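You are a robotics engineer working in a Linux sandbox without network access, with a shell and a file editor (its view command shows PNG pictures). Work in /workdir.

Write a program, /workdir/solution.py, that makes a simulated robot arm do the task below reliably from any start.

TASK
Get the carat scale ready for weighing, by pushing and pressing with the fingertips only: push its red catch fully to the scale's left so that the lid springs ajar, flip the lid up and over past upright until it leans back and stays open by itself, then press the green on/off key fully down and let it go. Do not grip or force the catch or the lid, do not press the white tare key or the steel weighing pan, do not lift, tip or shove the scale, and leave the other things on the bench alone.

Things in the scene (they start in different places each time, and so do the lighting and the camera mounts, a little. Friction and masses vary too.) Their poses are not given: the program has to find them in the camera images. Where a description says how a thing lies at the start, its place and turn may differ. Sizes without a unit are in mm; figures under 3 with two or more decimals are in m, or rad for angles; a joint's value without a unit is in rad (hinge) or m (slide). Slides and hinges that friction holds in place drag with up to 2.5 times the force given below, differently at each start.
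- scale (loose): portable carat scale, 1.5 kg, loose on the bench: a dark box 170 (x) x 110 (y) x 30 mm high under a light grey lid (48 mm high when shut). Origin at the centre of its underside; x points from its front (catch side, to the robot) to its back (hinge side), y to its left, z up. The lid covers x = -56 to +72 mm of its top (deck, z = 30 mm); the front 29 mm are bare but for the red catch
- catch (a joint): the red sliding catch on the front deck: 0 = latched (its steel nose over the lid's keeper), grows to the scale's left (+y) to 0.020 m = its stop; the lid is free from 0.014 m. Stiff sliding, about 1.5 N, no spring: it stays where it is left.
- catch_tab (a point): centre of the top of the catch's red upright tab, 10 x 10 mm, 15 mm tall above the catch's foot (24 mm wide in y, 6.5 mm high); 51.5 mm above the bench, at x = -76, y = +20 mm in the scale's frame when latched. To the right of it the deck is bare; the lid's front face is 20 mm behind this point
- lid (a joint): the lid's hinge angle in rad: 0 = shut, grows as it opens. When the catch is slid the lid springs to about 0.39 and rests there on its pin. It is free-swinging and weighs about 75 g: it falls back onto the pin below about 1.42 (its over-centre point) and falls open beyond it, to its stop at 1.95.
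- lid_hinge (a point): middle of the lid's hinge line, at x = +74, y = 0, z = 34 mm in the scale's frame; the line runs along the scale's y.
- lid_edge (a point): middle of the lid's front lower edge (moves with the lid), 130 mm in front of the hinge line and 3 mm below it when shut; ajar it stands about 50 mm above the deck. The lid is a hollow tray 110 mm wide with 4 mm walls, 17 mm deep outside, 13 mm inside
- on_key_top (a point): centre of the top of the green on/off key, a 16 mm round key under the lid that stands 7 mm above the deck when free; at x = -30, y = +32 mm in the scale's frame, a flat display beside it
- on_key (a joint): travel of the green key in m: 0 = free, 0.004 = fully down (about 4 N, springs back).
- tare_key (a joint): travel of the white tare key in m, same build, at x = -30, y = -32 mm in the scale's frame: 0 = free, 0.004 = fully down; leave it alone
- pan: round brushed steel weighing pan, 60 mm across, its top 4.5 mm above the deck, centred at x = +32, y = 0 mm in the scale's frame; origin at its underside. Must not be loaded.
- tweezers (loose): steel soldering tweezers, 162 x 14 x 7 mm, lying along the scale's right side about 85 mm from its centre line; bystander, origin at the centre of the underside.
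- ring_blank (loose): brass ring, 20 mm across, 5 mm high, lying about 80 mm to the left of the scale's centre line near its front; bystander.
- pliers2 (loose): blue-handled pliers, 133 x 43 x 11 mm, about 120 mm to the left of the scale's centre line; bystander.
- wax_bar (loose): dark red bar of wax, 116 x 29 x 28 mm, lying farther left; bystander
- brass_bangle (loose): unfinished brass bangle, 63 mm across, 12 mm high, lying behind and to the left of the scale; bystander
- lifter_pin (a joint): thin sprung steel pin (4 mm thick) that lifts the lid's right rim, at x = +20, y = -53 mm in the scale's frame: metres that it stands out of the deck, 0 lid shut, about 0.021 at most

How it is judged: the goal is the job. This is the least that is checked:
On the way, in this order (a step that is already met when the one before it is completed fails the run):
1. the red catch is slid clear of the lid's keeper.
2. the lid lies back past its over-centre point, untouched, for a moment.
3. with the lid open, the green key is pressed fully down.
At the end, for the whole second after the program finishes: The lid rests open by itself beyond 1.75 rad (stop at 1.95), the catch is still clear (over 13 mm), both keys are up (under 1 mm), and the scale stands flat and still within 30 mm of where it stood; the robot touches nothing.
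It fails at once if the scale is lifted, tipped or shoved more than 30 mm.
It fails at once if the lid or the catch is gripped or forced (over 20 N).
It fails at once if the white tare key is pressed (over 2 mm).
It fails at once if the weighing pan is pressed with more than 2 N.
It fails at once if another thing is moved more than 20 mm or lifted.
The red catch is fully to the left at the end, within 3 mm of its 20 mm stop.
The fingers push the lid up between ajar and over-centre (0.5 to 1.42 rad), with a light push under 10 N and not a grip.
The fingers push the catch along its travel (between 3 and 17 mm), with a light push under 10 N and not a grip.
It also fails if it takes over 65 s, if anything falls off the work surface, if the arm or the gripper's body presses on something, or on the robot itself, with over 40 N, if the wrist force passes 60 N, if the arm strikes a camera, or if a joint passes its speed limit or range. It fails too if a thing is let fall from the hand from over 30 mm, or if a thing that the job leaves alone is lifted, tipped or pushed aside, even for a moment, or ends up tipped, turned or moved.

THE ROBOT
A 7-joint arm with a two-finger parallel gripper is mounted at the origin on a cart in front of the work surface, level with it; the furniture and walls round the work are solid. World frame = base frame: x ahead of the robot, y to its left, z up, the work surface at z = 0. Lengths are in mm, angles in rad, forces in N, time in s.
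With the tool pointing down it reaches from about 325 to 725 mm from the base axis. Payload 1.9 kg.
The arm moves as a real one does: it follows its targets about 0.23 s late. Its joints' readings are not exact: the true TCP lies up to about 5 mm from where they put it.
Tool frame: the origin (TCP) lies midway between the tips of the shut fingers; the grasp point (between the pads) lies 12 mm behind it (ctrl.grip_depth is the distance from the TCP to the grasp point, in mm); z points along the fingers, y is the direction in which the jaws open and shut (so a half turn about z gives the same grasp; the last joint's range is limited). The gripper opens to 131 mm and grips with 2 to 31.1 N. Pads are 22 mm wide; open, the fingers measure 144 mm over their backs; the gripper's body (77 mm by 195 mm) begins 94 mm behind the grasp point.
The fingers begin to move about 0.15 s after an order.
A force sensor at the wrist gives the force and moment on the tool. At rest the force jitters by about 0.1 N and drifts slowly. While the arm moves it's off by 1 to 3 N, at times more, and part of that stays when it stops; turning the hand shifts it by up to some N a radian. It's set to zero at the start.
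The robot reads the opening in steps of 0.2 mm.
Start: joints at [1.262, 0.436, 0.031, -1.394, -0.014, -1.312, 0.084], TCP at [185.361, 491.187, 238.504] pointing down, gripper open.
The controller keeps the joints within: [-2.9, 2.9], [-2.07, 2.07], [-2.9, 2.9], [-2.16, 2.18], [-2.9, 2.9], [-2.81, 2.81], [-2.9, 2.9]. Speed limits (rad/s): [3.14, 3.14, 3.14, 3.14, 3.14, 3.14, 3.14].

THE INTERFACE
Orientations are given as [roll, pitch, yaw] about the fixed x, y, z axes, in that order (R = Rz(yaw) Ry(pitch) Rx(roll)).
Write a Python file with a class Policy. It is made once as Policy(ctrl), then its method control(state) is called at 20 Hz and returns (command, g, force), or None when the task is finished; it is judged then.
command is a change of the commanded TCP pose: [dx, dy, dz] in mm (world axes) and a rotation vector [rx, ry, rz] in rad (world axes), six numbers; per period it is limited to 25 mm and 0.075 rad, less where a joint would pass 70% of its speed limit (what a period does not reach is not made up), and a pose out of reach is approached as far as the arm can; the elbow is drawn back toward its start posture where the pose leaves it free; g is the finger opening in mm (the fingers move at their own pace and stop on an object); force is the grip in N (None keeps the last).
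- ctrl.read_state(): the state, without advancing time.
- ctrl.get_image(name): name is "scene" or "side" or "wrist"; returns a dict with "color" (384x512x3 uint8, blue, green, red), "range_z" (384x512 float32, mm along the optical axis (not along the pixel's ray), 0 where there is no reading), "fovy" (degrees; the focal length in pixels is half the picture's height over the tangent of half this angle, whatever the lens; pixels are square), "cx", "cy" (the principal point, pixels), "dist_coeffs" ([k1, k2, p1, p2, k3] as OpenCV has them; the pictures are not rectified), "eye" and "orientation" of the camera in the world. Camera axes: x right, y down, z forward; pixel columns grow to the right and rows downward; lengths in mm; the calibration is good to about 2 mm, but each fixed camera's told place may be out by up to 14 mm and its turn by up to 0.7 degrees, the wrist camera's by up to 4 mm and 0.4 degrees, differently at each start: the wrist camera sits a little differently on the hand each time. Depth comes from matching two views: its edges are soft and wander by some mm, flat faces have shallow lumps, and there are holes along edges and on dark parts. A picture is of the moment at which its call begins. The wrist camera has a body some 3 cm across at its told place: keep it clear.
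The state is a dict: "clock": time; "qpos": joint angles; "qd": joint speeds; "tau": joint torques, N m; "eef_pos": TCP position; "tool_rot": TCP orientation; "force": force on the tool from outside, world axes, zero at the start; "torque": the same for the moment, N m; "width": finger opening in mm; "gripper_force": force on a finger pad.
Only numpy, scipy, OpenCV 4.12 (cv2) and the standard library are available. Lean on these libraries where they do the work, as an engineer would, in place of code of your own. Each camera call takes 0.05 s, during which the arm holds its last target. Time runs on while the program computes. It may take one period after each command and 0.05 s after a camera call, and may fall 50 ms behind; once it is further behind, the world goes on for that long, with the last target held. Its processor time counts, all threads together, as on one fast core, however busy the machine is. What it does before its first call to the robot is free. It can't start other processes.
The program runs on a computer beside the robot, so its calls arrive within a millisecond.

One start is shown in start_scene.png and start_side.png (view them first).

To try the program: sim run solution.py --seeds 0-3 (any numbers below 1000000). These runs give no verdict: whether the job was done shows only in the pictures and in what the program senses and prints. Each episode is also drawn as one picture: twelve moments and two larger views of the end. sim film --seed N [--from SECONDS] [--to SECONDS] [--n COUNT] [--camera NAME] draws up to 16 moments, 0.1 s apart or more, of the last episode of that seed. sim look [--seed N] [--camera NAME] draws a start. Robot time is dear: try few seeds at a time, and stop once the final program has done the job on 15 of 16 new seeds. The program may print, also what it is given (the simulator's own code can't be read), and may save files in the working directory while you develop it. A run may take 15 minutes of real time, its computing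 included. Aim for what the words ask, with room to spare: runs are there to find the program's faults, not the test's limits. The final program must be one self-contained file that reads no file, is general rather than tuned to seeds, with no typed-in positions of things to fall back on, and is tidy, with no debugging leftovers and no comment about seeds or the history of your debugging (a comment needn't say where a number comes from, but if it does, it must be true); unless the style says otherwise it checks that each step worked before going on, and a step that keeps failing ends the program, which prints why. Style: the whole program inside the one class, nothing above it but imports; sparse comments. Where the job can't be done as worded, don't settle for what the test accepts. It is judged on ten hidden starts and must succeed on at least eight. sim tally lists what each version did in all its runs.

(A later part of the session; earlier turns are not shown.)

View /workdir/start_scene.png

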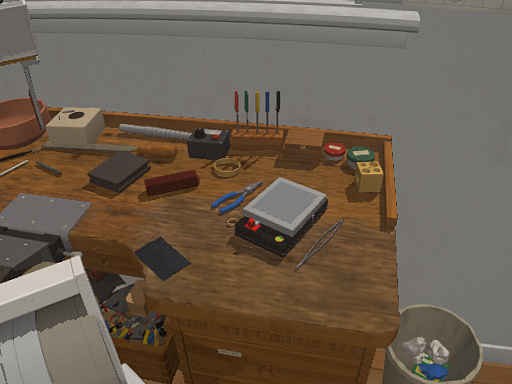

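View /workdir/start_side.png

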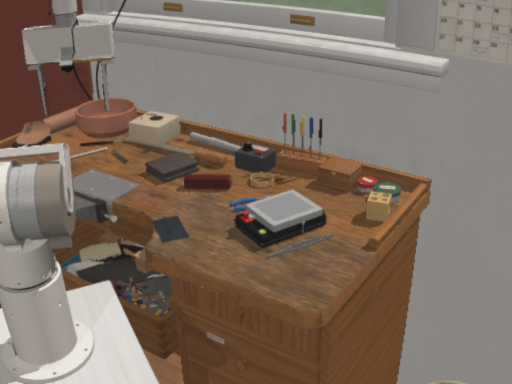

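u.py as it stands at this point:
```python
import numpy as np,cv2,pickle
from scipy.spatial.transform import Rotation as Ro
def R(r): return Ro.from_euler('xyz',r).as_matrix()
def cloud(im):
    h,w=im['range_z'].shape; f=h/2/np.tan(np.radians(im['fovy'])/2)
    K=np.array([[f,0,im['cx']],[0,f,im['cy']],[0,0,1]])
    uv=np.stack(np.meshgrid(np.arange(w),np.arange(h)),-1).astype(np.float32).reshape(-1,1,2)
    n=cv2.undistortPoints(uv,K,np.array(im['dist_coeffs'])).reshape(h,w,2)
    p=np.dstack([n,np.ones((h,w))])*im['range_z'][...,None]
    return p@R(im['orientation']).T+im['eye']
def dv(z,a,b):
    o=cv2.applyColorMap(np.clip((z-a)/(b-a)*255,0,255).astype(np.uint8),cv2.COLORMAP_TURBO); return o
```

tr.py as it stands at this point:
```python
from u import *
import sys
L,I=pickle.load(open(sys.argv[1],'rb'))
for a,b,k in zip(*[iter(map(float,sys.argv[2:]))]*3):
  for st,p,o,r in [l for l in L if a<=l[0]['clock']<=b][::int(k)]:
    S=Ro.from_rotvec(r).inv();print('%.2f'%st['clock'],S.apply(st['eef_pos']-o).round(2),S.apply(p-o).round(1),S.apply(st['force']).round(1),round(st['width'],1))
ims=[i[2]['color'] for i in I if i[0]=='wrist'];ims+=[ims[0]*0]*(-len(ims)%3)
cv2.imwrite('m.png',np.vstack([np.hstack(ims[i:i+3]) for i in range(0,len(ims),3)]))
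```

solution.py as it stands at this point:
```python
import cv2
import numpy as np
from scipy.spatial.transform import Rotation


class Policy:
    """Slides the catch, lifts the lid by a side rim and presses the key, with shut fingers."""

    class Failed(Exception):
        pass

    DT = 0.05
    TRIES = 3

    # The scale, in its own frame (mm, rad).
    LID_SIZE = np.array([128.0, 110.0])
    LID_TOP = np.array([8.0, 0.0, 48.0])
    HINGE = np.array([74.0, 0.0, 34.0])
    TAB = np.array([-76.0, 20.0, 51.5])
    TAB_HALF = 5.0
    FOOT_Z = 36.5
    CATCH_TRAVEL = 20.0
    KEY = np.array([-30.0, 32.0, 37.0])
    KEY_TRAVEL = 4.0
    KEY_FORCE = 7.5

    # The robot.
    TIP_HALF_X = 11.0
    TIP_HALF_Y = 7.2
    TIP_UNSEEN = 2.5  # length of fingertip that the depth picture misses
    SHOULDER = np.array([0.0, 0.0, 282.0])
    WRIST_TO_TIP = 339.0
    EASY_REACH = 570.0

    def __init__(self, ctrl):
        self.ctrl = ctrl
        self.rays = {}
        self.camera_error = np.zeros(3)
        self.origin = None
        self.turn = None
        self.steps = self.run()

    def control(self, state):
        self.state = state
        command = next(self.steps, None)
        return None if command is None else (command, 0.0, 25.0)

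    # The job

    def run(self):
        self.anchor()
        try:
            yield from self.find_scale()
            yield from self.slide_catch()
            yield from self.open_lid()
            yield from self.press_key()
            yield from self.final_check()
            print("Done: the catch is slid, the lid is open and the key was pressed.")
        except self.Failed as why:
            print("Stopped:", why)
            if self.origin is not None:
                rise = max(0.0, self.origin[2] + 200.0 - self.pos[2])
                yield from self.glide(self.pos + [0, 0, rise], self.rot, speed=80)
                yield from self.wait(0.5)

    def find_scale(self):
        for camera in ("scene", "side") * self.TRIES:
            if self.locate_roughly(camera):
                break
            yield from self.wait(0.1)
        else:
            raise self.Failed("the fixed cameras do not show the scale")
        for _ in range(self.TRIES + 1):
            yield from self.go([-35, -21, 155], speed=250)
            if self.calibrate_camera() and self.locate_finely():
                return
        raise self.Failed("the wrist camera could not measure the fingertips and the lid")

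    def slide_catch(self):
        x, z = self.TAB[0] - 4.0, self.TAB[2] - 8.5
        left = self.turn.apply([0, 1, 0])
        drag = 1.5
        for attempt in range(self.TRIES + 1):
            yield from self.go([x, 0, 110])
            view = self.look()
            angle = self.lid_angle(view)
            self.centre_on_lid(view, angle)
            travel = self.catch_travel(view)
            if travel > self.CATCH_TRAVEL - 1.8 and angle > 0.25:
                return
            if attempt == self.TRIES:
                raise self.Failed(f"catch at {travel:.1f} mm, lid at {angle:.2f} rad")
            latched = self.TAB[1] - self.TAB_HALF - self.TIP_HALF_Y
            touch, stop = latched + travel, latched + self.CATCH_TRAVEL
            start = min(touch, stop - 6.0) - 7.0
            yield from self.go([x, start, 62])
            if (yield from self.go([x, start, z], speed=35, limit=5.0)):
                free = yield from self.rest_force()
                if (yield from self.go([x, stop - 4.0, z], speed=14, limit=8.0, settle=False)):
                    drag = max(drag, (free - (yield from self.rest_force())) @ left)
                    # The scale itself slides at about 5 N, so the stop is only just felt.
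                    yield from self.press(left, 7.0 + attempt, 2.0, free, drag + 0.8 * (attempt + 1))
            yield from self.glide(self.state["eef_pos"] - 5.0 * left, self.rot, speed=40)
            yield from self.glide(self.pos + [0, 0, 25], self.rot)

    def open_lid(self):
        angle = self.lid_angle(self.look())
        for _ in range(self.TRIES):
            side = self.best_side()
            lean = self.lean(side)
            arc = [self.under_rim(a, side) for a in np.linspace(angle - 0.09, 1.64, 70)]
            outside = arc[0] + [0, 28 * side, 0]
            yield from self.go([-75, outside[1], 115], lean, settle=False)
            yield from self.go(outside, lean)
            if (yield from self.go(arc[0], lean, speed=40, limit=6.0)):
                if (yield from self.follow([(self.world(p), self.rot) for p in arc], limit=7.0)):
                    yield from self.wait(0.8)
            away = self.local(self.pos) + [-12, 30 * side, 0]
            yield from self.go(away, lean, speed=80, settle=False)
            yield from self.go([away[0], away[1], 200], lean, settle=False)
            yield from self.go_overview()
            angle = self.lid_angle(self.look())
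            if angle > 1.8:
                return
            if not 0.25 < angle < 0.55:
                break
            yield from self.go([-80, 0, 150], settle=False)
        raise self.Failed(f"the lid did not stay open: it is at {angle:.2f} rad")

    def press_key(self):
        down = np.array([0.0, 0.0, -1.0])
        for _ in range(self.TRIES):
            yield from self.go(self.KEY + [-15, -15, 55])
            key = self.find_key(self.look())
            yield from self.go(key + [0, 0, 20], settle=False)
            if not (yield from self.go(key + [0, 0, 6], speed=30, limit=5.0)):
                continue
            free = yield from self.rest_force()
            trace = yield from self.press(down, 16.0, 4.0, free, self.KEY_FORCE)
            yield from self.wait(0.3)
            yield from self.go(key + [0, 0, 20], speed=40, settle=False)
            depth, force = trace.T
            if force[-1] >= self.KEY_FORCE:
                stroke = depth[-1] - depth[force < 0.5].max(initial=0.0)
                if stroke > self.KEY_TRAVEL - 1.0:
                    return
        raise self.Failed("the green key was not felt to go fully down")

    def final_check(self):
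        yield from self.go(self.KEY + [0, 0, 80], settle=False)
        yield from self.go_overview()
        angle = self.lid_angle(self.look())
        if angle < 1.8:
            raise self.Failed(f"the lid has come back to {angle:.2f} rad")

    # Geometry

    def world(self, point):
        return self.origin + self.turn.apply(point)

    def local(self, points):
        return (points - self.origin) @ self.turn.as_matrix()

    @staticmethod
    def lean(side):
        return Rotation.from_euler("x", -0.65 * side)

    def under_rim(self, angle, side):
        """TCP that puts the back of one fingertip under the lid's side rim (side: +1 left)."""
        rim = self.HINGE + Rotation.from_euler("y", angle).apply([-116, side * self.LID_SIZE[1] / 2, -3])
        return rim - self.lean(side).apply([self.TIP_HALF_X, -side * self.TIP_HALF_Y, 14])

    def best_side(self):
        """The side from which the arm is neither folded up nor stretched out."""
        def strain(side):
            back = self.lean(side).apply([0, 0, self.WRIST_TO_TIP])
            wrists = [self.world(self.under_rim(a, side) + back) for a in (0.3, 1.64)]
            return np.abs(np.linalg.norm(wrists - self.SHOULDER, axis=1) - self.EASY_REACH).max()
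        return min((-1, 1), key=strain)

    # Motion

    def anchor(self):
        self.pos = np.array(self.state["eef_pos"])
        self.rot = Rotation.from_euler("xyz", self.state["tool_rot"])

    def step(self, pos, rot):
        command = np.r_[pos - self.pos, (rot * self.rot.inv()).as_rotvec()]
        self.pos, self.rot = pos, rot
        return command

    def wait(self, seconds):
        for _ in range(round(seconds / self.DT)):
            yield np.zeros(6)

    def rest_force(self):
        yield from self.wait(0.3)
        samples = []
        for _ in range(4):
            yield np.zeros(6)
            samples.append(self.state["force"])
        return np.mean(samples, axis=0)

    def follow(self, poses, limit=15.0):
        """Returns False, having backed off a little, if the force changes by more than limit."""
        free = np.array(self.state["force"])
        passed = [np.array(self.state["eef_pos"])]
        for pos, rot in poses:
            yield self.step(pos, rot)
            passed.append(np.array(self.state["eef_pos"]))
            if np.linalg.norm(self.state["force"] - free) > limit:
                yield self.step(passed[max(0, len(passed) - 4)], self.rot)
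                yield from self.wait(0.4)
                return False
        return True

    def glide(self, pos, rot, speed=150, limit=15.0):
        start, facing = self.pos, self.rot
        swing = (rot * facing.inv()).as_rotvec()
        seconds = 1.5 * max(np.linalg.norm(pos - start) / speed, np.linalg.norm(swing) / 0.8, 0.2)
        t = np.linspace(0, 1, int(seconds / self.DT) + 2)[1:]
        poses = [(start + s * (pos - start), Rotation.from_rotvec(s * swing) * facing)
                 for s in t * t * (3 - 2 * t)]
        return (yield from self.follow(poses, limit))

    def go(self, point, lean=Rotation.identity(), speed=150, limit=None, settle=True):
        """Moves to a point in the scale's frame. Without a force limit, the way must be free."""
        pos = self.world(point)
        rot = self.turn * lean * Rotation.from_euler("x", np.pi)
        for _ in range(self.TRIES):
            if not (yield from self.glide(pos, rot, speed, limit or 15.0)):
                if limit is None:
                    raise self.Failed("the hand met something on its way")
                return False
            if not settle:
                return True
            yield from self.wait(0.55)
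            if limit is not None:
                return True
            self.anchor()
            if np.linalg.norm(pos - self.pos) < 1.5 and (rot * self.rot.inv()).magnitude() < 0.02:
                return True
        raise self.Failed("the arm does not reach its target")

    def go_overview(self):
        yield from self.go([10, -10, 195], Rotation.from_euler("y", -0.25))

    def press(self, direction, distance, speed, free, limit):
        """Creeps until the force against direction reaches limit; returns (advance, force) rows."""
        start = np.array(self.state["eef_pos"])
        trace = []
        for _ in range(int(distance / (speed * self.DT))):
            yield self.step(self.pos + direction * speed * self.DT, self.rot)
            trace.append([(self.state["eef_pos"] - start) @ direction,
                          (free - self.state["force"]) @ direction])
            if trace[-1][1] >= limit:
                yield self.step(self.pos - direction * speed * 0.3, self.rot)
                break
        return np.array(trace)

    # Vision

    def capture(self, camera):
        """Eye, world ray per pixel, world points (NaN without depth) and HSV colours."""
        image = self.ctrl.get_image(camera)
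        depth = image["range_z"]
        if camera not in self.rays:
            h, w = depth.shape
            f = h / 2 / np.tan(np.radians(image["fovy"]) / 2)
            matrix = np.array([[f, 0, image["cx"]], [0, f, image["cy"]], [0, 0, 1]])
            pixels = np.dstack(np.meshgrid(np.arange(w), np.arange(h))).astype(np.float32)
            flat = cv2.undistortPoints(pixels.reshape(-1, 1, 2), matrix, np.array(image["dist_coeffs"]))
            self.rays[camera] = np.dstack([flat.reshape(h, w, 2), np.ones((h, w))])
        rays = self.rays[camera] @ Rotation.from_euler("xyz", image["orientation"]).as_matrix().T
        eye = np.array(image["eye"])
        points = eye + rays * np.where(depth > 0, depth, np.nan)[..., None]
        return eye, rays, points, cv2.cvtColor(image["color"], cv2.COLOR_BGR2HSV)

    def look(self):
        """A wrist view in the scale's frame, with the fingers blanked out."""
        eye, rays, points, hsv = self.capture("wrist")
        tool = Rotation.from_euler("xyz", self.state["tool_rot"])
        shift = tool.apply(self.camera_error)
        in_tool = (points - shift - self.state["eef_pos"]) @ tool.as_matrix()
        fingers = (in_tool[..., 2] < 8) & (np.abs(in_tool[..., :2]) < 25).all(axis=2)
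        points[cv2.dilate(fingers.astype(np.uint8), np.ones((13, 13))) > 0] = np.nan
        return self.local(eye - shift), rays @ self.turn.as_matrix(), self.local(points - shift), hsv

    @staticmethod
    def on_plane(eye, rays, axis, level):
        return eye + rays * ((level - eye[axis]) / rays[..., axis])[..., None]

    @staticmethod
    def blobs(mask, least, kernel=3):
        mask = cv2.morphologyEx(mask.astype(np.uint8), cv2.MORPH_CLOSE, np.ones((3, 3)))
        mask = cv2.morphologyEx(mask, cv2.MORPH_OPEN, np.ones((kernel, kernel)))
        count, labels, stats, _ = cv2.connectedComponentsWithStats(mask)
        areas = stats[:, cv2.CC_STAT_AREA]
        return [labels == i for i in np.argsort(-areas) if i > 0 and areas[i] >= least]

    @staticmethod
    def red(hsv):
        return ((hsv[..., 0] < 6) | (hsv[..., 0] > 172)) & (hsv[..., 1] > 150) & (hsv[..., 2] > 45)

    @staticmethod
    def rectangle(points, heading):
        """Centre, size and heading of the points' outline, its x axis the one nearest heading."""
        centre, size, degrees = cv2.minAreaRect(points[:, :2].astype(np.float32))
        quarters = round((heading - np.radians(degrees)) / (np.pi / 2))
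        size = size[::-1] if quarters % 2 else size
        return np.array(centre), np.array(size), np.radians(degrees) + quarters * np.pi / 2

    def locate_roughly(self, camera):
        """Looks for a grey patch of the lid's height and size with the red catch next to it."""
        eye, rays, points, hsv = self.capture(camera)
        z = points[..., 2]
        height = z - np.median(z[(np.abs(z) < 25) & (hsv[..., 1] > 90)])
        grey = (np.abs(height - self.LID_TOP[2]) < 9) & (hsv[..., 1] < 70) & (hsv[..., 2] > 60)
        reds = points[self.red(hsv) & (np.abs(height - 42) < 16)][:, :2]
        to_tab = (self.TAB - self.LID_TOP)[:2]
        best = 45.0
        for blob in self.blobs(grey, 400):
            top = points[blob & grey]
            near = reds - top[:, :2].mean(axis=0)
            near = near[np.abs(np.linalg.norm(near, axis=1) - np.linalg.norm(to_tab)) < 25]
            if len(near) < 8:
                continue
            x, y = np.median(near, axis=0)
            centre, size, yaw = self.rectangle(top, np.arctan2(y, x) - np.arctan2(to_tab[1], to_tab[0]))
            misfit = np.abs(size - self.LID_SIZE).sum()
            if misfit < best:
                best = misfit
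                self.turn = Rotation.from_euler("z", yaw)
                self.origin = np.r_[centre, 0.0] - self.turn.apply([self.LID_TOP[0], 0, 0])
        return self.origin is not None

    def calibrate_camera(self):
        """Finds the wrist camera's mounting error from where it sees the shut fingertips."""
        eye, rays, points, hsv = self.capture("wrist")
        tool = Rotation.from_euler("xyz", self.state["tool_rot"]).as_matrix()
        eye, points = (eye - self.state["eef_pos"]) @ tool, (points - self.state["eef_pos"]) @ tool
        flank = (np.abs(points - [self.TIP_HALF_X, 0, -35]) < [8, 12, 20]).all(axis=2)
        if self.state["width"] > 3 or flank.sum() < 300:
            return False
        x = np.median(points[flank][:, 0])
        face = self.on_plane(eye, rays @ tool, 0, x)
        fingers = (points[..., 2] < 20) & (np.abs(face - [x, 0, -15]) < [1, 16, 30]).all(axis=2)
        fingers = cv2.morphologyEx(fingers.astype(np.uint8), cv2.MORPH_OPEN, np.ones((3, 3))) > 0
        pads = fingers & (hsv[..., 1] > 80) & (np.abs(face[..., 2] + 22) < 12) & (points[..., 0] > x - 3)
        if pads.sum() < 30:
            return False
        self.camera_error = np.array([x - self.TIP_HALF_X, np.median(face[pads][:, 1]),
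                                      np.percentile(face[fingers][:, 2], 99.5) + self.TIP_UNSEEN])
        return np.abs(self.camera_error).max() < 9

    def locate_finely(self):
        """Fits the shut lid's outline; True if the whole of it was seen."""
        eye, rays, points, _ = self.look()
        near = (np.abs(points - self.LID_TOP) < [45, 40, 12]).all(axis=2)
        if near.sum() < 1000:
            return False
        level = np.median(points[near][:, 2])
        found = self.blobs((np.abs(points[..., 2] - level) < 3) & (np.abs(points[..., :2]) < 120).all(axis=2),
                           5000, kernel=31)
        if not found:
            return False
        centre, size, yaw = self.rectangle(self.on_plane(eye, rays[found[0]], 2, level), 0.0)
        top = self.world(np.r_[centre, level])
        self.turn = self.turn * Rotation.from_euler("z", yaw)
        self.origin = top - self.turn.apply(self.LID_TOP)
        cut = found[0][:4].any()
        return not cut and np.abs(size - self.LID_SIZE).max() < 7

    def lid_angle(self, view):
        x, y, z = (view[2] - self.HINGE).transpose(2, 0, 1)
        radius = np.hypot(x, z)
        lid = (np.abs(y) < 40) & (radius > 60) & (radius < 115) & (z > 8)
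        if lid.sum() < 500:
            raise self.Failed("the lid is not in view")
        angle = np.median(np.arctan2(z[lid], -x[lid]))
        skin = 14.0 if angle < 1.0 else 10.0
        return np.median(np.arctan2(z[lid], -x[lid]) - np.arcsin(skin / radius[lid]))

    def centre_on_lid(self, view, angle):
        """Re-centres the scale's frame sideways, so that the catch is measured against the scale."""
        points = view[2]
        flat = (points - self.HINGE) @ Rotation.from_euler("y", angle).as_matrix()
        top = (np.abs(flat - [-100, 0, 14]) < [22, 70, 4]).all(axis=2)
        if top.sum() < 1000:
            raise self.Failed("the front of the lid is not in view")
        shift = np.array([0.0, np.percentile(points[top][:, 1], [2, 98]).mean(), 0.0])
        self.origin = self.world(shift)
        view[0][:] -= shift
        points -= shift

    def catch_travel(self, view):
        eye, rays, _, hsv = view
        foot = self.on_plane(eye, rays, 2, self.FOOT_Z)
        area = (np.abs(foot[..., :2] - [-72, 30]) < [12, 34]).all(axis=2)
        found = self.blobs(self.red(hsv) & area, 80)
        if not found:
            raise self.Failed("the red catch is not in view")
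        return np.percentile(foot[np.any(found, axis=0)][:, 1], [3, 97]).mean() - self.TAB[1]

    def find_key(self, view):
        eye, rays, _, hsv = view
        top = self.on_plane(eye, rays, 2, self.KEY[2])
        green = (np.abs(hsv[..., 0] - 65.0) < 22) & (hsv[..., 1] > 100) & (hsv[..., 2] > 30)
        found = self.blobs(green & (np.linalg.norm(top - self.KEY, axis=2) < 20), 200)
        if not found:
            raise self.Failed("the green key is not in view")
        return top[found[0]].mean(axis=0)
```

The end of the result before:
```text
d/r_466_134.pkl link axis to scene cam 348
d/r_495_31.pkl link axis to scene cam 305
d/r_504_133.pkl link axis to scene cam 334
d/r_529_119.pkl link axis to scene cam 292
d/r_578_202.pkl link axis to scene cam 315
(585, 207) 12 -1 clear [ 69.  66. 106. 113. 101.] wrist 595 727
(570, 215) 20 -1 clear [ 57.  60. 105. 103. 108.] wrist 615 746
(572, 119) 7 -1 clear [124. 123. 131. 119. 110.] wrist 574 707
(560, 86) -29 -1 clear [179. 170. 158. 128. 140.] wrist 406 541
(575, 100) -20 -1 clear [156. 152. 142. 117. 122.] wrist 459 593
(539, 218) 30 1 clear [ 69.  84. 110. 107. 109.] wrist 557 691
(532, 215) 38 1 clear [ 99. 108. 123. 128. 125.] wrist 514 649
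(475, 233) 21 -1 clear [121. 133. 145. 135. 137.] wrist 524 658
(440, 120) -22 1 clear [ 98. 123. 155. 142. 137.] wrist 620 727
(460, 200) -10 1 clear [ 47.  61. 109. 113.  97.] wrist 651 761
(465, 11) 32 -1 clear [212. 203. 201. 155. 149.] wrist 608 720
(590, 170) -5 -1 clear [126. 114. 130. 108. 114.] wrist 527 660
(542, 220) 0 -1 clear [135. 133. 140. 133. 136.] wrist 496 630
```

```bash
cd /workdir; python3 - <<'E'
s=open('solution.py').read()
def rep(a,b):
    global s
    assert s.count(a)==1,a
    s=s.replace(a,b)
rep("""            away = self.local(self.pos) + [-12, 30 * side, 0]
            yield from self.go(away, lean, speed=80, settle=False)
            yield from self.go([away[0], away[1], 200], lean, settle=False)
            yield from self.go_overview()
""","""            away = self.local(self.pos) + [-30, 25 * side, 0]
            yield from self.go(away, lean, speed=80, settle=False)
            if away[2] < 120:
                yield from self.go([away[0], away[1], 150], lean, settle=False)
            yield from self.go_overview()
""")
rep("""        drag = 1.5
""","""        drag, at_stop = 1.5, False
""")
rep("if travel > self.CATCH_TRAVEL - 1.8 and","if travel > self.CATCH_TRAVEL - (2.5 if at_stop else 1.3) and")
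rep("""                    yield from self.press(left, 7.0 + attempt, 2.0, free, drag + 0.8 * (attempt + 1))
""","""                    trace = yield from self.press(left, 7.5, 2.0, free, drag + 0.8 * (attempt + 1))
                    at_stop = len(trace) > 8 and np.ptp(trace[-4:, 0]) < 0.12
""")
rep("speed=35, limit=5.0","speed=22, limit=5.0")
rep("speed=30, limit=5.0","speed=22, limit=5.0")
rep("def follow(self, poses, limit=15.0):","def follow(self, poses, limit):")
rep("speed=150, limit=15.0):","speed=150, limit=None):")
rep("""        return (yield from self.follow(poses, limit))""","""        # Turning the hand shifts the force reading.
        return (yield from self.follow(poses, limit or 16.0 + 6.0 * np.linalg.norm(swing)))""")
rep("speed, limit or 15.0)","speed, limit)")
rep("(np.abs(hsv[..., 0] - 65.0) < 22) & (hsv[..., 1] > 100)","(np.abs(hsv[..., 0] - 66.0) < 15) & (hsv[..., 1] > 70)")
rep("(hsv[..., 1] > 150) & (hsv[..., 2] > 45)","(hsv[..., 1] > 130) & (hsv[..., 2] > 40)")
open('solution.py','w').write(s)
E
python3 - <<'E'
import sys;sys.path.insert(0,'/workdir')
from u import *
import glob,solution
p=solution.Policy(None)
for f in sorted(glob.glob('/workdir/d/r_*.pkl')):
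    L,I=pickle.load(open(f,'rb'))
    w=np.array([np.linalg.norm(l[0]['eef_pos']-339*R(l[0]['tool_rot'])[:,2]-p.SHOULDER) for l in L]);q=np.array([l[0]['qpos'][3] for l in L])
    print(round(w.min()),q[w.argmin()].round(2),round(w.max()),q[w.argmax()].round(2))
for psi in(-42,-35,-25,-10,0,15,30,40):
  row=[]
  for r in range(440,640,20):
    p.origin=np.r_[r,0,0.];p.turn=Ro.from_euler('z',psi,degrees=True);s=p.best_side();rr=p.turn*p.lean(s)*Ro.from_euler('x',np.pi)
    pts=[p.under_rim(a,s)+[dx,e*s,0] for a,e,dx in((.3,28,0),(.3,0,0),(1.64,0,0),(1.64,25,-30))]+[[-75,80*s,115]]
    w=[np.linalg.norm(p.world(q)+rr.apply([0,0,-339])-p.SHOULDER) for q in pts]
    row.append('%s%d-%d'%('RL'[s>0],min(w),max(w)))
  print(psi,*row)
E
```

```text
431 -1.95 738 -0.72
425 -1.97 740 -0.73
415 -2.02 601 -1.4
382 -2.06 601 -1.4
545 -1.6 699 -0.97
-42 L619-693 L637-712 L656-731 L675-750 L694-769 R350-496 R367-512 R384-530 R402-547 R419-565
-35 L598-678 L617-696 L635-715 L654-734 L672-753 R382-527 R398-544 R415-561 R433-579 R450-596
-25 L566-655 L584-673 L602-692 L620-711 R414-554 R430-571 R447-588 R463-606 R480-623 R498-641
-10 L510-614 L527-632 L545-650 R473-598 R489-615 R505-633 R522-651 R539-669 R556-687 R573-705
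0 R469-582 R486-600 R503-617 R520-635 R538-653 R555-671 R571-689 R589-707 R606-726 R623-744
15 R529-629 R547-647 R565-665 R582-684 L464-596 L480-613 L497-631 L514-648 L531-666 L548-684
30 R582-666 R601-685 R619-704 R637-723 L389-532 L406-549 L422-566 L439-584 L456-601 L473-619
40 R613-689 R632-708 R650-727 R669-746 R688-765 L359-505 L376-522 L393-539 L410-556 L428-574
```

```bash
cd /workdir; python3 - <<'E'
s=open('solution.py').read()
def rep(a,b):
    global s
    assert s.count(a)==1,a
    s=s.replace(a,b)
rep("""            side = self.best_side()
            lean = self.lean(side)
            arc = [self.under_rim(a, side) for""","""            tilt = self.best_tilt()
            side, lean = np.sign(tilt), Rotation.from_euler("x", -tilt)
            arc = [self.under_rim(a, tilt) for""")
a=s.index("    @staticmethod\n    def lean");b=s.index("    # Motion")
s=s[:a]+'''    def under_rim(self, angle, tilt):
        """TCP that puts the back of one fingertip under a side rim (tilt > 0: from the left)."""
        side = np.sign(tilt)
        rim = Rotation.from_euler("y", angle).apply([-116, side * self.LID_SIZE[1] / 2, -3])
        contact = Rotation.from_euler("x", -tilt).apply([self.TIP_HALF_X, -side * self.TIP_HALF_Y, 14])
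        return self.HINGE + rim - contact

    def best_tilt(self):
        """A sideways tilt of the hand at which the arm is neither folded up nor stretched out."""
        def strain(tilt):
            back = Rotation.from_euler("x", -tilt).apply([0, 0, self.WRIST_TO_TIP])
            wrists = [self.world(self.under_rim(a, tilt) + back) for a in (0.3, 1.64)]
            return np.abs(np.linalg.norm(wrists - self.SHOULDER, axis=1) - self.EASY_REACH).max()
        tilt = min((-0.65, 0.65), key=strain)
        return tilt if strain(tilt) < 170 else min((-0.5, 0.5), key=strain)

'''+s[b:]
open('solution.py','w').write(s)
E
sed -i 's/best_side/best_tilt/' dbg.txt; cat solution.py dbg.txt > dev.py; sim run dev.py --seeds 11; sim run dev.py --seeds 2
```

```text
seed 11: ran (40.5 s)
  peaks (forces smoothed over 0.04 s; joint_speed as a share of its limit): {'wrist_N': 9.11, 'joint_speed': 0.5}
  printed:
    0.0 locate_roughly 1.0 (array([559.4, 121.5,   0. ]), np.float64(-25.4))
    4.7 calibrate_camera 1.0 [-3.47  0.3   0.24]
    4.7 locate_finely 1.0 (array([569.5, 120.6,  -1.4]), np.float64(-26.5))
    6.0 lid_angle 0.005 
    6.0 centre_on_lid  (array([569.6, 120.6,  -1.4]), np.float64(-26.5))
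    6.0 catch_travel -0.355 
    15.8 press lim 2.4 end [5.  2.6] [-80.1  29.   42.6]
    17.6 lid_angle 0.394 
    17.6 centre_on_lid  (array([569.7, 120.8,  -1.4]), np.float64(-26.5))
    17.6 catch_travel 19.426 
    17.6 lid_angle 0.394 
    17.6 best_tilt -0.65 
    28.8 lid_angle 1.947 
    30.6 find_key [-28.912  32.     37.   ] 
    35.8 press lim 7.5 end [8.2 7.7] [-29.1  31.8  34.1]
       key contact z 38.4 stroke 4.3
       follow 37.0 True dF 9.6 of 16.0
    39.1 lid_angle 1.948 
    Done: the catch is slid, the lid is open and the key was pressed.
    qabsmax [1.26 0.77 0.29 2.01 0.95 1.31 0.89] min|q4|,|q6| [1.39 0.64]
    /workdir/d/r_569_120.pkl
seed 11 drawn, picture: /workdir/pics/film_10_11.png
1 run
seed 2: ran (40.01 s, 0.06 s of it while the program computed)
  peaks (forces smoothed over 0.04 s; joint_speed as a share of its limit): {'wrist_N': 8.95, 'joint_speed': 0.5}
  printed:
    0.0 locate_roughly 1.0 (array([521.9, 133.3,   0. ]), np.float64(-24.4))
    4.6 calibrate_camera 1.0 [-3.02 -0.27 -0.8 ]
    4.6 locate_finely 1.0 (array([ 5.289e+02,  1.185e+02, -2.000e-01]), np.float64(-23.1))
    5.8 lid_angle 0.002 
    5.8 centre_on_lid  (array([ 5.290e+02,  1.187e+02, -2.000e-01]), np.float64(-23.1))
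    5.8 catch_travel -0.378 
       follow 11.9 True dF 4.2 of 8.0
    15.5 press lim 3.7 end [4.7 3.9] [-80.1  28.6  42.5]
    17.2 lid_angle 0.385 
    17.2 centre_on_lid  (array([ 5.291e+02,  1.191e+02, -2.000e-01]), np.float64(-23.1))
    17.2 catch_travel 19.097 
    17.2 lid_angle 0.385 
    17.2 best_tilt -0.5 
    27.9 lid_angle 1.936 
    29.7 find_key [-29.433  31.724  37.   ] 
    35.2 press lim 7.5 end [9.8 7.6] [-29.5  31.6  32.9]
       key contact z 37.1 stroke 4.2
       follow 36.5 True dF 9.4 of 16.0
    38.7 lid_angle 1.936 
    Done: the catch is slid, the lid is open and the key was pressed.
    qabsmax [1.26 0.7  0.31 2.03 0.76 1.31 0.84] min|q4|,|q6| [1.4  0.62]
    /workdir/d/r_529_119.pkl
seed 2 drawn, picture: /workdir/pics/film_11_2.png
1 run
```

```bash
cd /workdir; sim film --seed 2 --from 20.2 --to 25.6 --n 12 --camera wrist; python3 tr.py d/r_529_119.pkl 19.5 25.5 5; sed -n 36,145p solution.py
```

```text
picture: /workdir/pics/part_1_2.png
19.51 [-48.92 -82.66  50.44] [-48.9 -82.6  49.1] [-1.8 -2.  -1.1] 0.5
19.76 [-48.75 -82.5   49.82] [-48.8 -81.   49.9] [-2.  -2.  -0.8] 0.5
20.01 [-48.59 -80.8   49.56] [-48.8 -73.5  49.7] [-2.  -2.4 -1. ] 0.5
20.26 [-48.57 -74.23  49.25] [-48.8 -63.7  49.4] [-2.  -1.8 -1. ] 0.5
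20.51 [-48.83 -64.58  48.98] [-48.9 -56.2  49.2] [-2.5 -2.  -1.2] 0.5
20.76 [-48.92 -57.31  48.77] [-48.9 -54.6  49.1] [-2.1 -1.6 -0.7] 0.5
21.01 [-48.85 -55.19  48.71] [-48.9 -54.6  49.1] [-2.  -1.8 -0.8] 0.5
21.26 [-48.87 -54.75  48.72] [-48.9 -54.6  49.1] [-2.2 -1.9 -0.9] 0.5
21.51 [-48.84 -54.45  49.68] [-45.3 -54.6  59.9] [-2.  -1.8 -1.1] 0.5
21.76 [-45.37 -54.6   58.93] [-40.8 -54.6  70.2] [-1.9 -2.3 -0.8] 0.5
22.01 [-41.25 -54.8   68.96] [-35.2 -54.6  80.1] [-1.7 -2.4 -1.1] 0.5
22.26 [-35.78 -54.77  78.85] [-28.7 -54.6  89.3] [-2.4 -2.9 -1. ] 0.5
22.51 [-29.19 -54.77  88.18] [-21.4 -54.6  97.9] [-2.7 -2.5 -1.1] 0.5
22.76 [-21.95 -54.68  96.8 ] [-13.2 -54.6 105.7] [-3.1 -3.2 -0.4] 0.5
23.01 [-13.87 -54.52 104.7 ] [ -4.4 -54.6 112.7] [-3.4 -3.2 -0.5] 0.5
23.26 [ -4.49 -54.55 112.41] [  5.2 -54.6 118.9] [-2.4 -2.5 -1. ] 0.5
23.51 [  4.82 -54.82 118.03] [ 15.2 -54.6 124. ] [-2.4 -2.4 -0.3] 0.5
23.76 [ 14.7  -54.77 123.09] [ 25.7 -54.6 128.2] [-2.2 -1.7 -0.6] 0.5
24.01 [ 25.14 -54.73 127.26] [ 36.6 -54.6 131.3] [-2.  -2.4 -1.3] 0.5
24.26 [ 35.95 -54.72 130.4 ] [ 47.7 -54.6 133.3] [-2.1 -2.2 -1.1] 0.5
24.51 [ 47.03 -54.75 132.48] [ 59.  -54.6 134.2] [-2.  -2.4 -0.9] 0.5
24.76 [ 58.24 -54.76 133.48] [ 68.  -54.6 134.2] [-2.1 -1.9 -1.4] 0.5
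25.01 [ 66.26 -54.84 133.5 ] [ 68.  -54.6 134.2] [-2.1 -1.6 -0.9] 0.5
25.26 [ 67.67 -54.75 133.78] [ 68.  -54.6 134.2] [-1.9 -1.9 -1.1] 0.5
        self.ctrl = ctrl
        self.rays = {}
        self.camera_error = np.zeros(3)
        self.origin = None
        self.turn = None
        self.steps = self.run()

    def control(self, state):
        self.state = state
        command = next(self.steps, None)
        return None if command is None else (command, 0.0, 25.0)

    # The job

    def run(self):
        self.anchor()
        try:
            yield from self.find_scale()
            yield from self.slide_catch()
            yield from self.open_lid()
            yield from self.press_key()
            yield from self.final_check()
            print("Done: the catch is slid, the lid is open and the key was pressed.")
        except self.Failed as why:
            print("Stopped:", why)
            if self.origin is not None:
                rise = max(0.0, self.origin[2] + 200.0 - self.pos[2])
                yield from self.glide(self.pos + [0, 0, rise], self.rot, speed=80)
                yield from self.wait(0.5)

    def find_scale(self):
        for camera in ("scene", "side") * self.TRIES:
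            if self.locate_roughly(camera):
                break
            yield from self.wait(0.1)
        else:
            raise self.Failed("the fixed cameras do not show the scale")
        for _ in range(self.TRIES + 1):
            yield from self.go([-35, -21, 155], speed=250)
            if self.calibrate_camera() and self.locate_finely():
                return
        raise self.Failed("the wrist camera could not measure the fingertips and the lid")

    def slide_catch(self):
        x, z = self.TAB[0] - 4.0, self.TAB[2] - 8.5
        left = self.turn.apply([0, 1, 0])
        drag, at_stop = 1.5, False
        for attempt in range(self.TRIES + 1):
            yield from self.go([x, 0, 110])
            view = self.look()
            angle = self.lid_angle(view)
            self.centre_on_lid(view, angle)
            travel = self.catch_travel(view)
            if travel > self.CATCH_TRAVEL - (2.5 if at_stop else 1.3) and angle > 0.25:
                return
            if attempt == self.TRIES:
                raise self.Failed(f"catch at {travel:.1f} mm, lid at {angle:.2f} rad")
            latched = self.TAB[1] - self.TAB_HALF - self.TIP_HALF_Y
            touch, stop = latched + travel, latched + self.CATCH_TRAVEL
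            start = min(touch, stop - 6.0) - 7.0
            yield from self.go([x, start, 62])
            if (yield from self.go([x, start, z], speed=22, limit=5.0)):
                free = yield from self.rest_force()
                if (yield from self.go([x, stop - 4.0, z], speed=14, limit=8.0, settle=False)):
                    drag = max(drag, (free - (yield from self.rest_force())) @ left)
                    # The scale itself slides at about 5 N, so the stop is only just felt.
                    trace = yield from self.press(left, 7.5, 2.0, free, drag + 0.8 * (attempt + 1))
                    at_stop = len(trace) > 8 and np.ptp(trace[-4:, 0]) < 0.12
            yield from self.glide(self.state["eef_pos"] - 5.0 * left, self.rot, speed=40)
            yield from self.glide(self.pos + [0, 0, 25], self.rot)

    def open_lid(self):
        angle = self.lid_angle(self.look())
        for _ in range(self.TRIES):
            tilt = self.best_tilt()
            side, lean = np.sign(tilt), Rotation.from_euler("x", -tilt)
            arc = [self.under_rim(a, tilt) for a in np.linspace(angle - 0.09, 1.64, 70)]
            outside = arc[0] + [0, 28 * side, 0]
            yield from self.go([-75, outside[1], 115], lean, settle=False)
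            yield from self.go(outside, lean)
            if (yield from self.go(arc[0], lean, speed=40, limit=6.0)):
                if (yield from self.follow([(self.world(p), self.rot) for p in arc], limit=7.0)):
                    yield from self.wait(0.8)
            away = self.local(self.pos) + [-30, 25 * side, 0]
            yield from self.go(away, lean, speed=80, settle=False)
            if away[2] < 120:
                yield from self.go([away[0], away[1], 150], lean, settle=False)
            yield from self.go_overview()
            angle = self.lid_angle(self.look())
            if angle > 1.8:
                return
            if not 0.25 < angle < 0.55:
                break
            yield from self.go([-80, 0, 150], settle=False)
        raise self.Failed(f"the lid did not stay open: it is at {angle:.2f} rad")

    def press_key(self):
        down = np.array([0.0, 0.0, -1.0])
        for _ in range(self.TRIES):
            yield from self.go(self.KEY + [-15, -15, 55])
            key = self.find_key(self.look())
            yield from self.go(key + [0, 0, 20], settle=False)
            if not (yield from self.go(key + [0, 0, 6], speed=22, limit=5.0)):
                continue
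            free = yield from self.rest_force()
            trace = yield from self.press(down, 16.0, 4.0, free, self.KEY_FORCE)
            yield from self.wait(0.3)
            yield from self.go(key + [0, 0, 20], speed=40, settle=False)
            depth, force = trace.T
            if force[-1] >= self.KEY_FORCE:
```

View /workdir/pics/part_1_2.png

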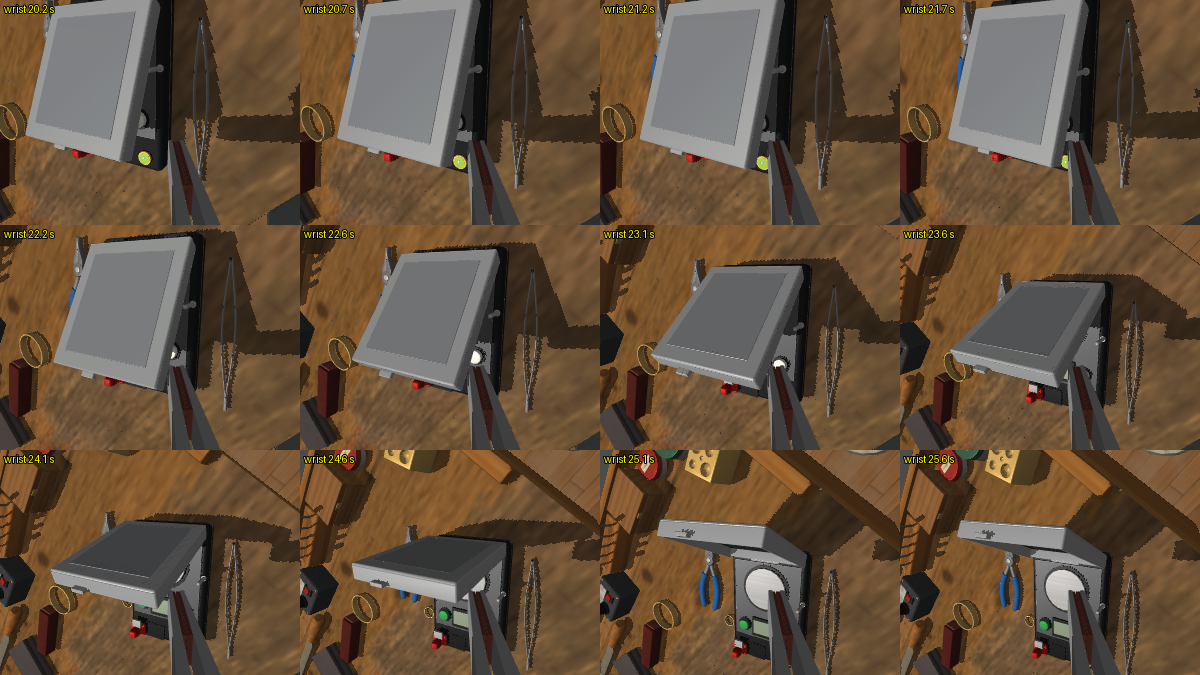

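```bash
cd /workdir; python3 - <<'E'
s=open('solution.py').read()
def rep(a,b):
    global s
    assert s.count(a)==1,a
    s=s.replace(a,b)
rep("""        contact = Rotation.from_euler("x", -tilt).apply([self.TIP_HALF_X, -side * self.TIP_HALF_Y, 14])
        return self.HINGE + rim - contact
""","""        contact = [self.TIP_HALF_X, -side * self.TIP_HALF_Y, self.RIM_OVERLAP / np.sin(abs(tilt))]
        return self.HINGE + rim - Rotation.from_euler("x", -tilt).apply(contact)
""")
rep("    SHOULDER =","    RIM_OVERLAP = 9.5\n    SHOULDER =")
rep("""and angle > 0.25:
                return
""","""and angle > 0.25:
                print(f"Catch at {travel:.1f} mm (stop felt: {at_stop}), lid ajar at {angle:.2f} rad.")
                return
""")
rep("""self.KEY_TRAVEL - 1.0:
""","""self.KEY_TRAVEL - 1.0:
                    print(f"Green key pressed through {stroke:.1f} mm with {force[-1]:.1f} N.")
""")
rep("""            print("Done: the catch is slid, the lid is open and the key was pressed.")
""","")
rep("""come back to {angle:.2f} rad")
""","""come back to {angle:.2f} rad")
        print(f"Done: the lid rests open at {angle:.2f} rad.")
""")
rep("# The scale itself slides at about 5 N,","# The scale itself can slide at about 5 N,")
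open('solution.py','w').write(s)
E
sim run solution.py --seeds 100-103
```

```text
seed 100: ran (40.2 s)
  peaks (forces smoothed over 0.04 s; joint_speed as a share of its limit): {'wrist_N': 9.08, 'joint_speed': 0.29}
  printed:
    Catch at 19.8 mm (stop felt: True), lid ajar at 0.39 rad.
    Green key pressed through 4.3 mm with 8.0 N.
    Done: the lid rests open at 1.94 rad.
seed 101: ran (40.85 s, 0.05 s of it while the program computed)
  peaks (forces smoothed over 0.04 s; joint_speed as a share of its limit): {'wrist_N': 8.89, 'joint_speed': 0.37}
  printed:
    Catch at 19.4 mm (stop felt: True), lid ajar at 0.39 rad.
    Green key pressed through 4.2 mm with 7.6 N.
    Done: the lid rests open at 1.94 rad.
seed 102: ran (39.75 s)
  peaks (forces smoothed over 0.04 s; joint_speed as a share of its limit): {'wrist_N': 9.22, 'joint_speed': 0.33}
  printed:
    Catch at 19.1 mm (stop felt: True), lid ajar at 0.39 rad.
    Green key pressed through 4.3 mm with 7.9 N.
    Done: the lid rests open at 1.95 rad.
seed 103: ran (40.15 s)
  peaks (forces smoothed over 0.04 s; joint_speed as a share of its limit): {'wrist_N': 8.98, 'joint_speed': 0.32}
  printed:
    Catch at 19.9 mm (stop felt: True), lid ajar at 0.39 rad.
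    Green key pressed through 4.3 mm with 7.7 N.
    Done: the lid rests open at 1.95 rad.
seed 100 drawn, picture: /workdir/pics/film_15_100.png
seed 101 drawn, picture: /workdir/pics/film_15_101.png
seed 102 drawn, picture: /workdir/pics/film_15_102.png
seed 103 drawn, picture: /workdir/pics/film_15_103.png
4 run
```

```bash
cd /workdir; sim run solution.py --seeds 104-109
```

```text
seed 104: ran (40.35 s)
  peaks (forces smoothed over 0.04 s; joint_speed as a share of its limit): {'wrist_N': 9.43, 'joint_speed': 0.42}
  printed:
    Catch at 19.2 mm (stop felt: True), lid ajar at 0.39 rad.
    Green key pressed through 4.2 mm with 8.0 N.
    Done: the lid rests open at 1.94 rad.
seed 105: ran (40.0 s)
  peaks (forces smoothed over 0.04 s; joint_speed as a share of its limit): {'wrist_N': 8.93, 'joint_speed': 0.39}
  printed:
    Catch at 19.4 mm (stop felt: True), lid ajar at 0.39 rad.
    Green key pressed through 4.3 mm with 7.6 N.
    Done: the lid rests open at 1.94 rad.
seed 106: ran (39.85 s)
  peaks (forces smoothed over 0.04 s; joint_speed as a share of its limit): {'wrist_N': 9.32, 'joint_speed': 0.49}
  printed:
    Catch at 19.2 mm (stop felt: True), lid ajar at 0.39 rad.
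    Green key pressed through 4.3 mm with 7.9 N.
    Done: the lid rests open at 1.94 rad.
seed 107: ran (39.95 s)
  peaks (forces smoothed over 0.04 s; joint_speed as a share of its limit): {'wrist_N': 8.87, 'joint_speed': 0.3}
  printed:
    Catch at 19.9 mm (stop felt: True), lid ajar at 0.38 rad.
    Green key pressed through 4.3 mm with 7.7 N.
    Done: the lid rests open at 1.94 rad.
seed 108: ran (40.65 s)
  peaks (forces smoothed over 0.04 s; joint_speed as a share of its limit): {'wrist_N': 8.62, 'joint_speed': 0.39}
  printed:
    Catch at 20.3 mm (stop felt: True), lid ajar at 0.38 rad.
    Green key pressed through 4.4 mm with 7.6 N.
    Done: the lid rests open at 1.94 rad.
seed 109: ran (40.4 s)
  peaks (forces smoothed over 0.04 s; joint_speed as a share of its limit): {'wrist_N': 8.95, 'joint_speed': 0.32}
  printed:
    Catch at 19.7 mm (stop felt: True), lid ajar at 0.39 rad.
    Green key pressed through 4.3 mm with 7.8 N.
    Done: the lid rests open at 1.94 rad.
seed 104 drawn, picture: /workdir/pics/film_21_104.png
seed 105 drawn, picture: /workdir/pics/film_21_105.png
seed 106 drawn, picture: /workdir/pics/film_21_106.png
seed 107 drawn, picture: /workdir/pics/film_21_107.png
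seed 108 drawn, picture: /workdir/pics/film_21_108.png
seed 109 drawn, picture: /workdir/pics/film_21_109.png
6 run
```

```bash
cd /workdir; sim run solution.py --seeds 110-115; sim tally; python3 - <<'E'
import cv2,glob,numpy as np
t=[]
for s in range(100,116):
    im=cv2.imread(glob.glob(f'pics/film_*_{s}.png')[0])
    a=im[85:185,90:240];b=im[535:635,990:1140];c=im[310:410,690:840]
    w=cv2.resize(im[675:1125,75:525],(300,300),interpolation=cv2.INTER_AREA)
    t.append(np.hstack([np.vstack([a,c,b]),w]))
cv2.imwrite('m.png',np.vstack([np.hstack(t[i:i+4]) for i in range(0,16,4)]))
E
```

View /workdir/m.png

```text
seed 110: ran (40.8 s)
  peaks (forces smoothed over 0.04 s; joint_speed as a share of its limit): {'wrist_N': 9.16, 'joint_speed': 0.43}
  printed:
    Catch at 19.3 mm (stop felt: True), lid ajar at 0.39 rad.
    Green key pressed through 4.3 mm with 7.9 N.
    Done: the lid rests open at 1.94 rad.
seed 111: ran (40.0 s)
  peaks (forces smoothed over 0.04 s; joint_speed as a share of its limit): {'wrist_N': 9.42, 'joint_speed': 0.37}
  printed:
    Catch at 19.2 mm (stop felt: True), lid ajar at 0.39 rad.
    Green key pressed through 4.2 mm with 8.1 N.
    Done: the lid rests open at 1.94 rad.
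seed 112: ran (41.1 s, 0.05 s of it while the program computed)
  peaks (forces smoothed over 0.04 s; joint_speed as a share of its limit): {'wrist_N': 9.03, 'joint_speed': 0.36}
  printed:
    Catch at 19.2 mm (stop felt: True), lid ajar at 0.38 rad.
    Green key pressed through 4.4 mm with 7.5 N.
    Done: the lid rests open at 1.94 rad.
seed 113: ran (40.65 s)
  peaks (forces smoothed over 0.04 s; joint_speed as a share of its limit): {'wrist_N': 9.27, 'joint_speed': 0.31}
  printed:
    Catch at 19.9 mm (stop felt: True), lid ajar at 0.39 rad.
    Green key pressed through 4.3 mm with 7.9 N.
    Done: the lid rests open at 1.94 rad.
seed 114: ran (40.6 s, 0.05 s of it while the program computed)
  peaks (forces smoothed over 0.04 s; joint_speed as a share of its limit): {'wrist_N': 9.17, 'joint_speed': 0.32}
  printed:
    Catch at 19.9 mm (stop felt: True), lid ajar at 0.39 rad.
    Green key pressed through 4.3 mm with 7.8 N.
    Done: the lid rests open at 1.94 rad.
seed 115: ran (40.75 s)
  peaks (forces smoothed over 0.04 s; joint_speed as a share of its limit): {'wrist_N': 9.67, 'joint_speed': 0.27}
  printed:
    Catch at 20.2 mm (stop felt: True), lid ajar at 0.38 rad.
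    Green key pressed through 4.4 mm with 8.2 N.
    Done: the lid rests open at 1.93 rad.
seed 110 drawn, picture: /workdir/pics/film_27_110.png
seed 111 drawn, picture: /workdir/pics/film_27_111.png
seed 112 drawn, picture: /workdir/pics/film_27_112.png
seed 113 drawn, picture: /workdir/pics/film_27_113.png
seed 114 drawn, picture: /workdir/pics/film_27_114.png
seed 115 drawn, picture: /workdir/pics/film_27_115.png
6 run
version 1, p1.py: 1 runs, on seeds 2; peak wrist force 0 N, highest fall 0 mm, largest shift of a thing to be left alone 0 mm
version 2, p2.py: 2 runs, on seeds 1-2; peak wrist force 1 N, highest fall 0 mm, largest shift of a thing to be left alone 0 mm
version 3, dev.py: 1 runs, on seeds 1; peak wrist force 0 N, highest fall 0 mm, largest shift of a thing to be left alone 0 mm
version 4, dev.py: 1 runs, on seeds 1; peak wrist force 11 N, highest fall 0 mm, largest shift of a thing to be left alone 0 mm
version 5, dev.py: 4 runs, on seeds 2,13-14,20; peak wrist force 10 N, highest fall 0 mm, largest shift of a thing to be left alone 0 mm
version 6, dev.py: 2 runs, on seeds 2,11; peak wrist force 9 N, highest fall 0 mm, largest shift of a thing to be left alone 0 mm
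version 7, solution.py as it stands: 16 runs, on seeds 100-115; peak wrist force 10 N, highest fall 0 mm, largest shift of a thing to be left alone 0 mm
```

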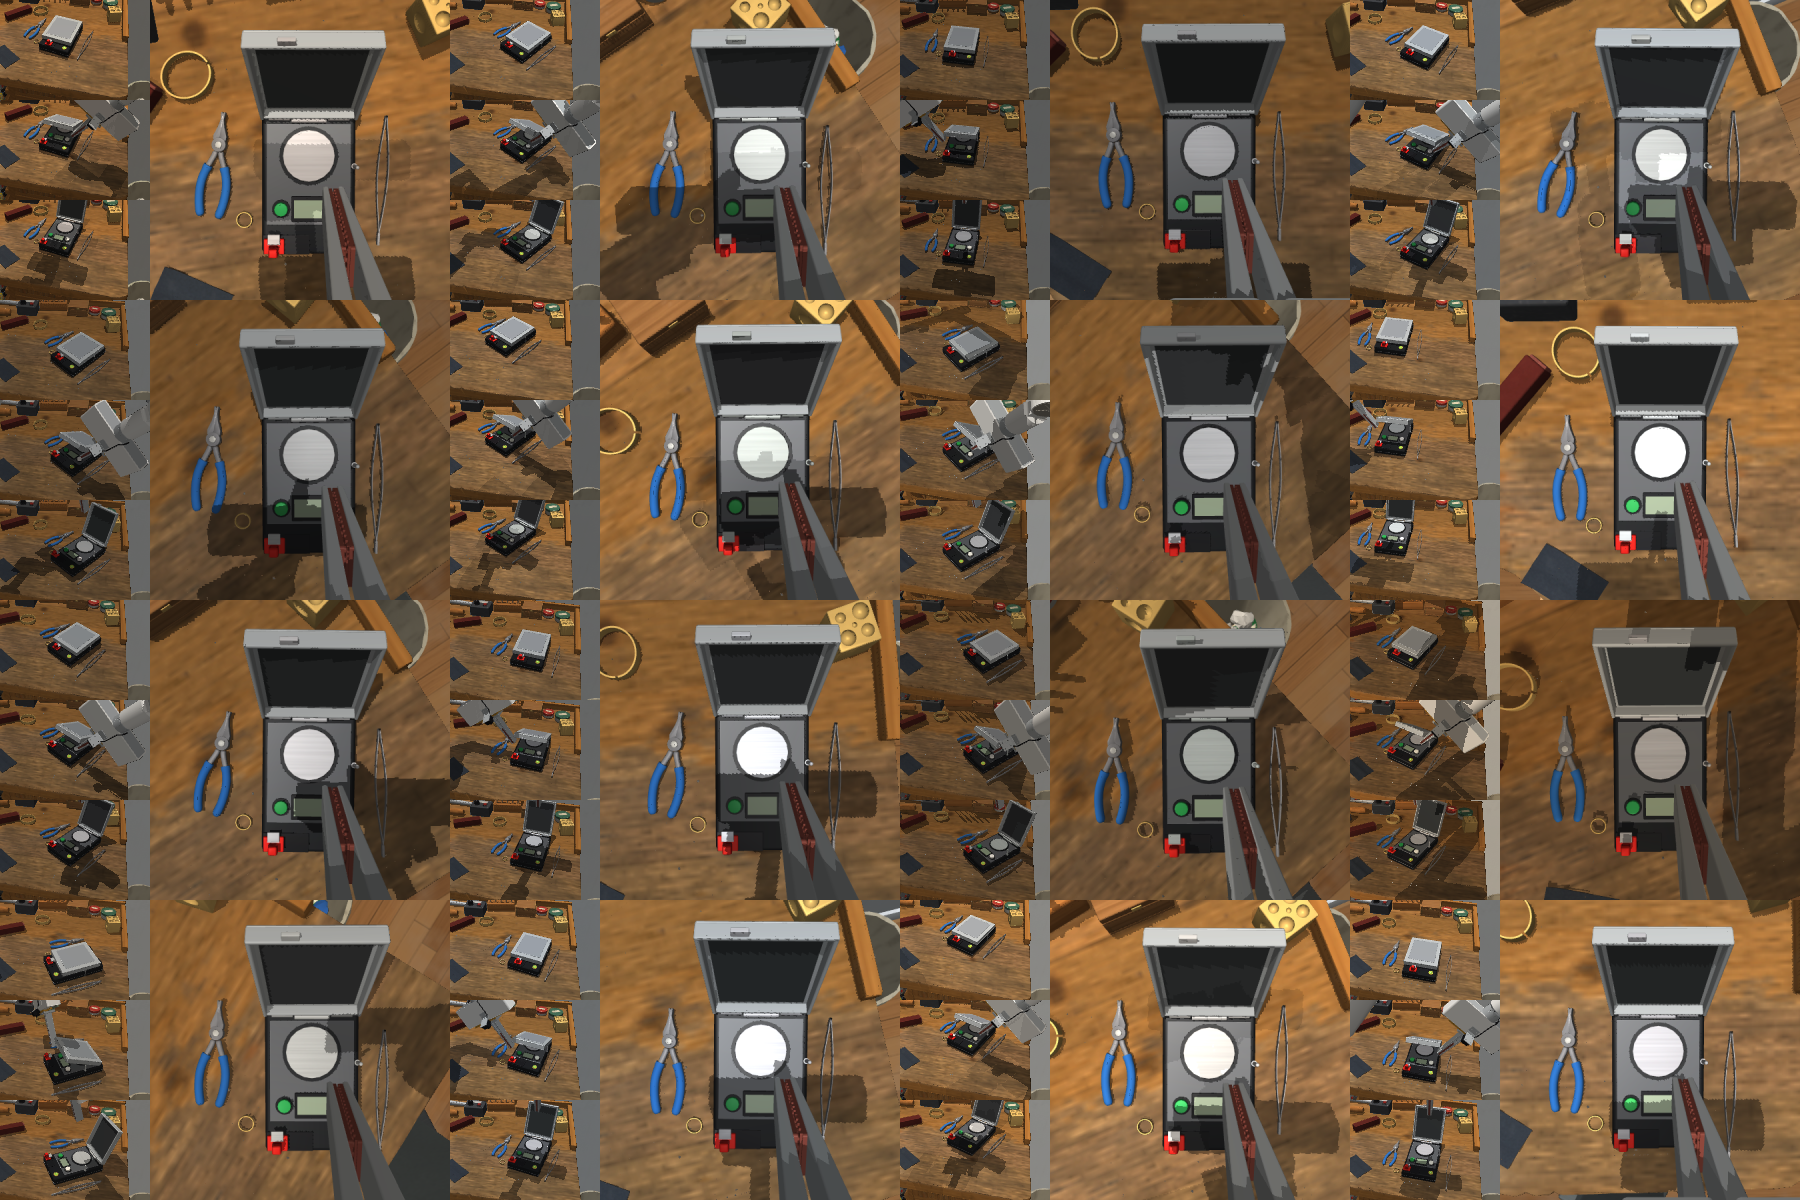

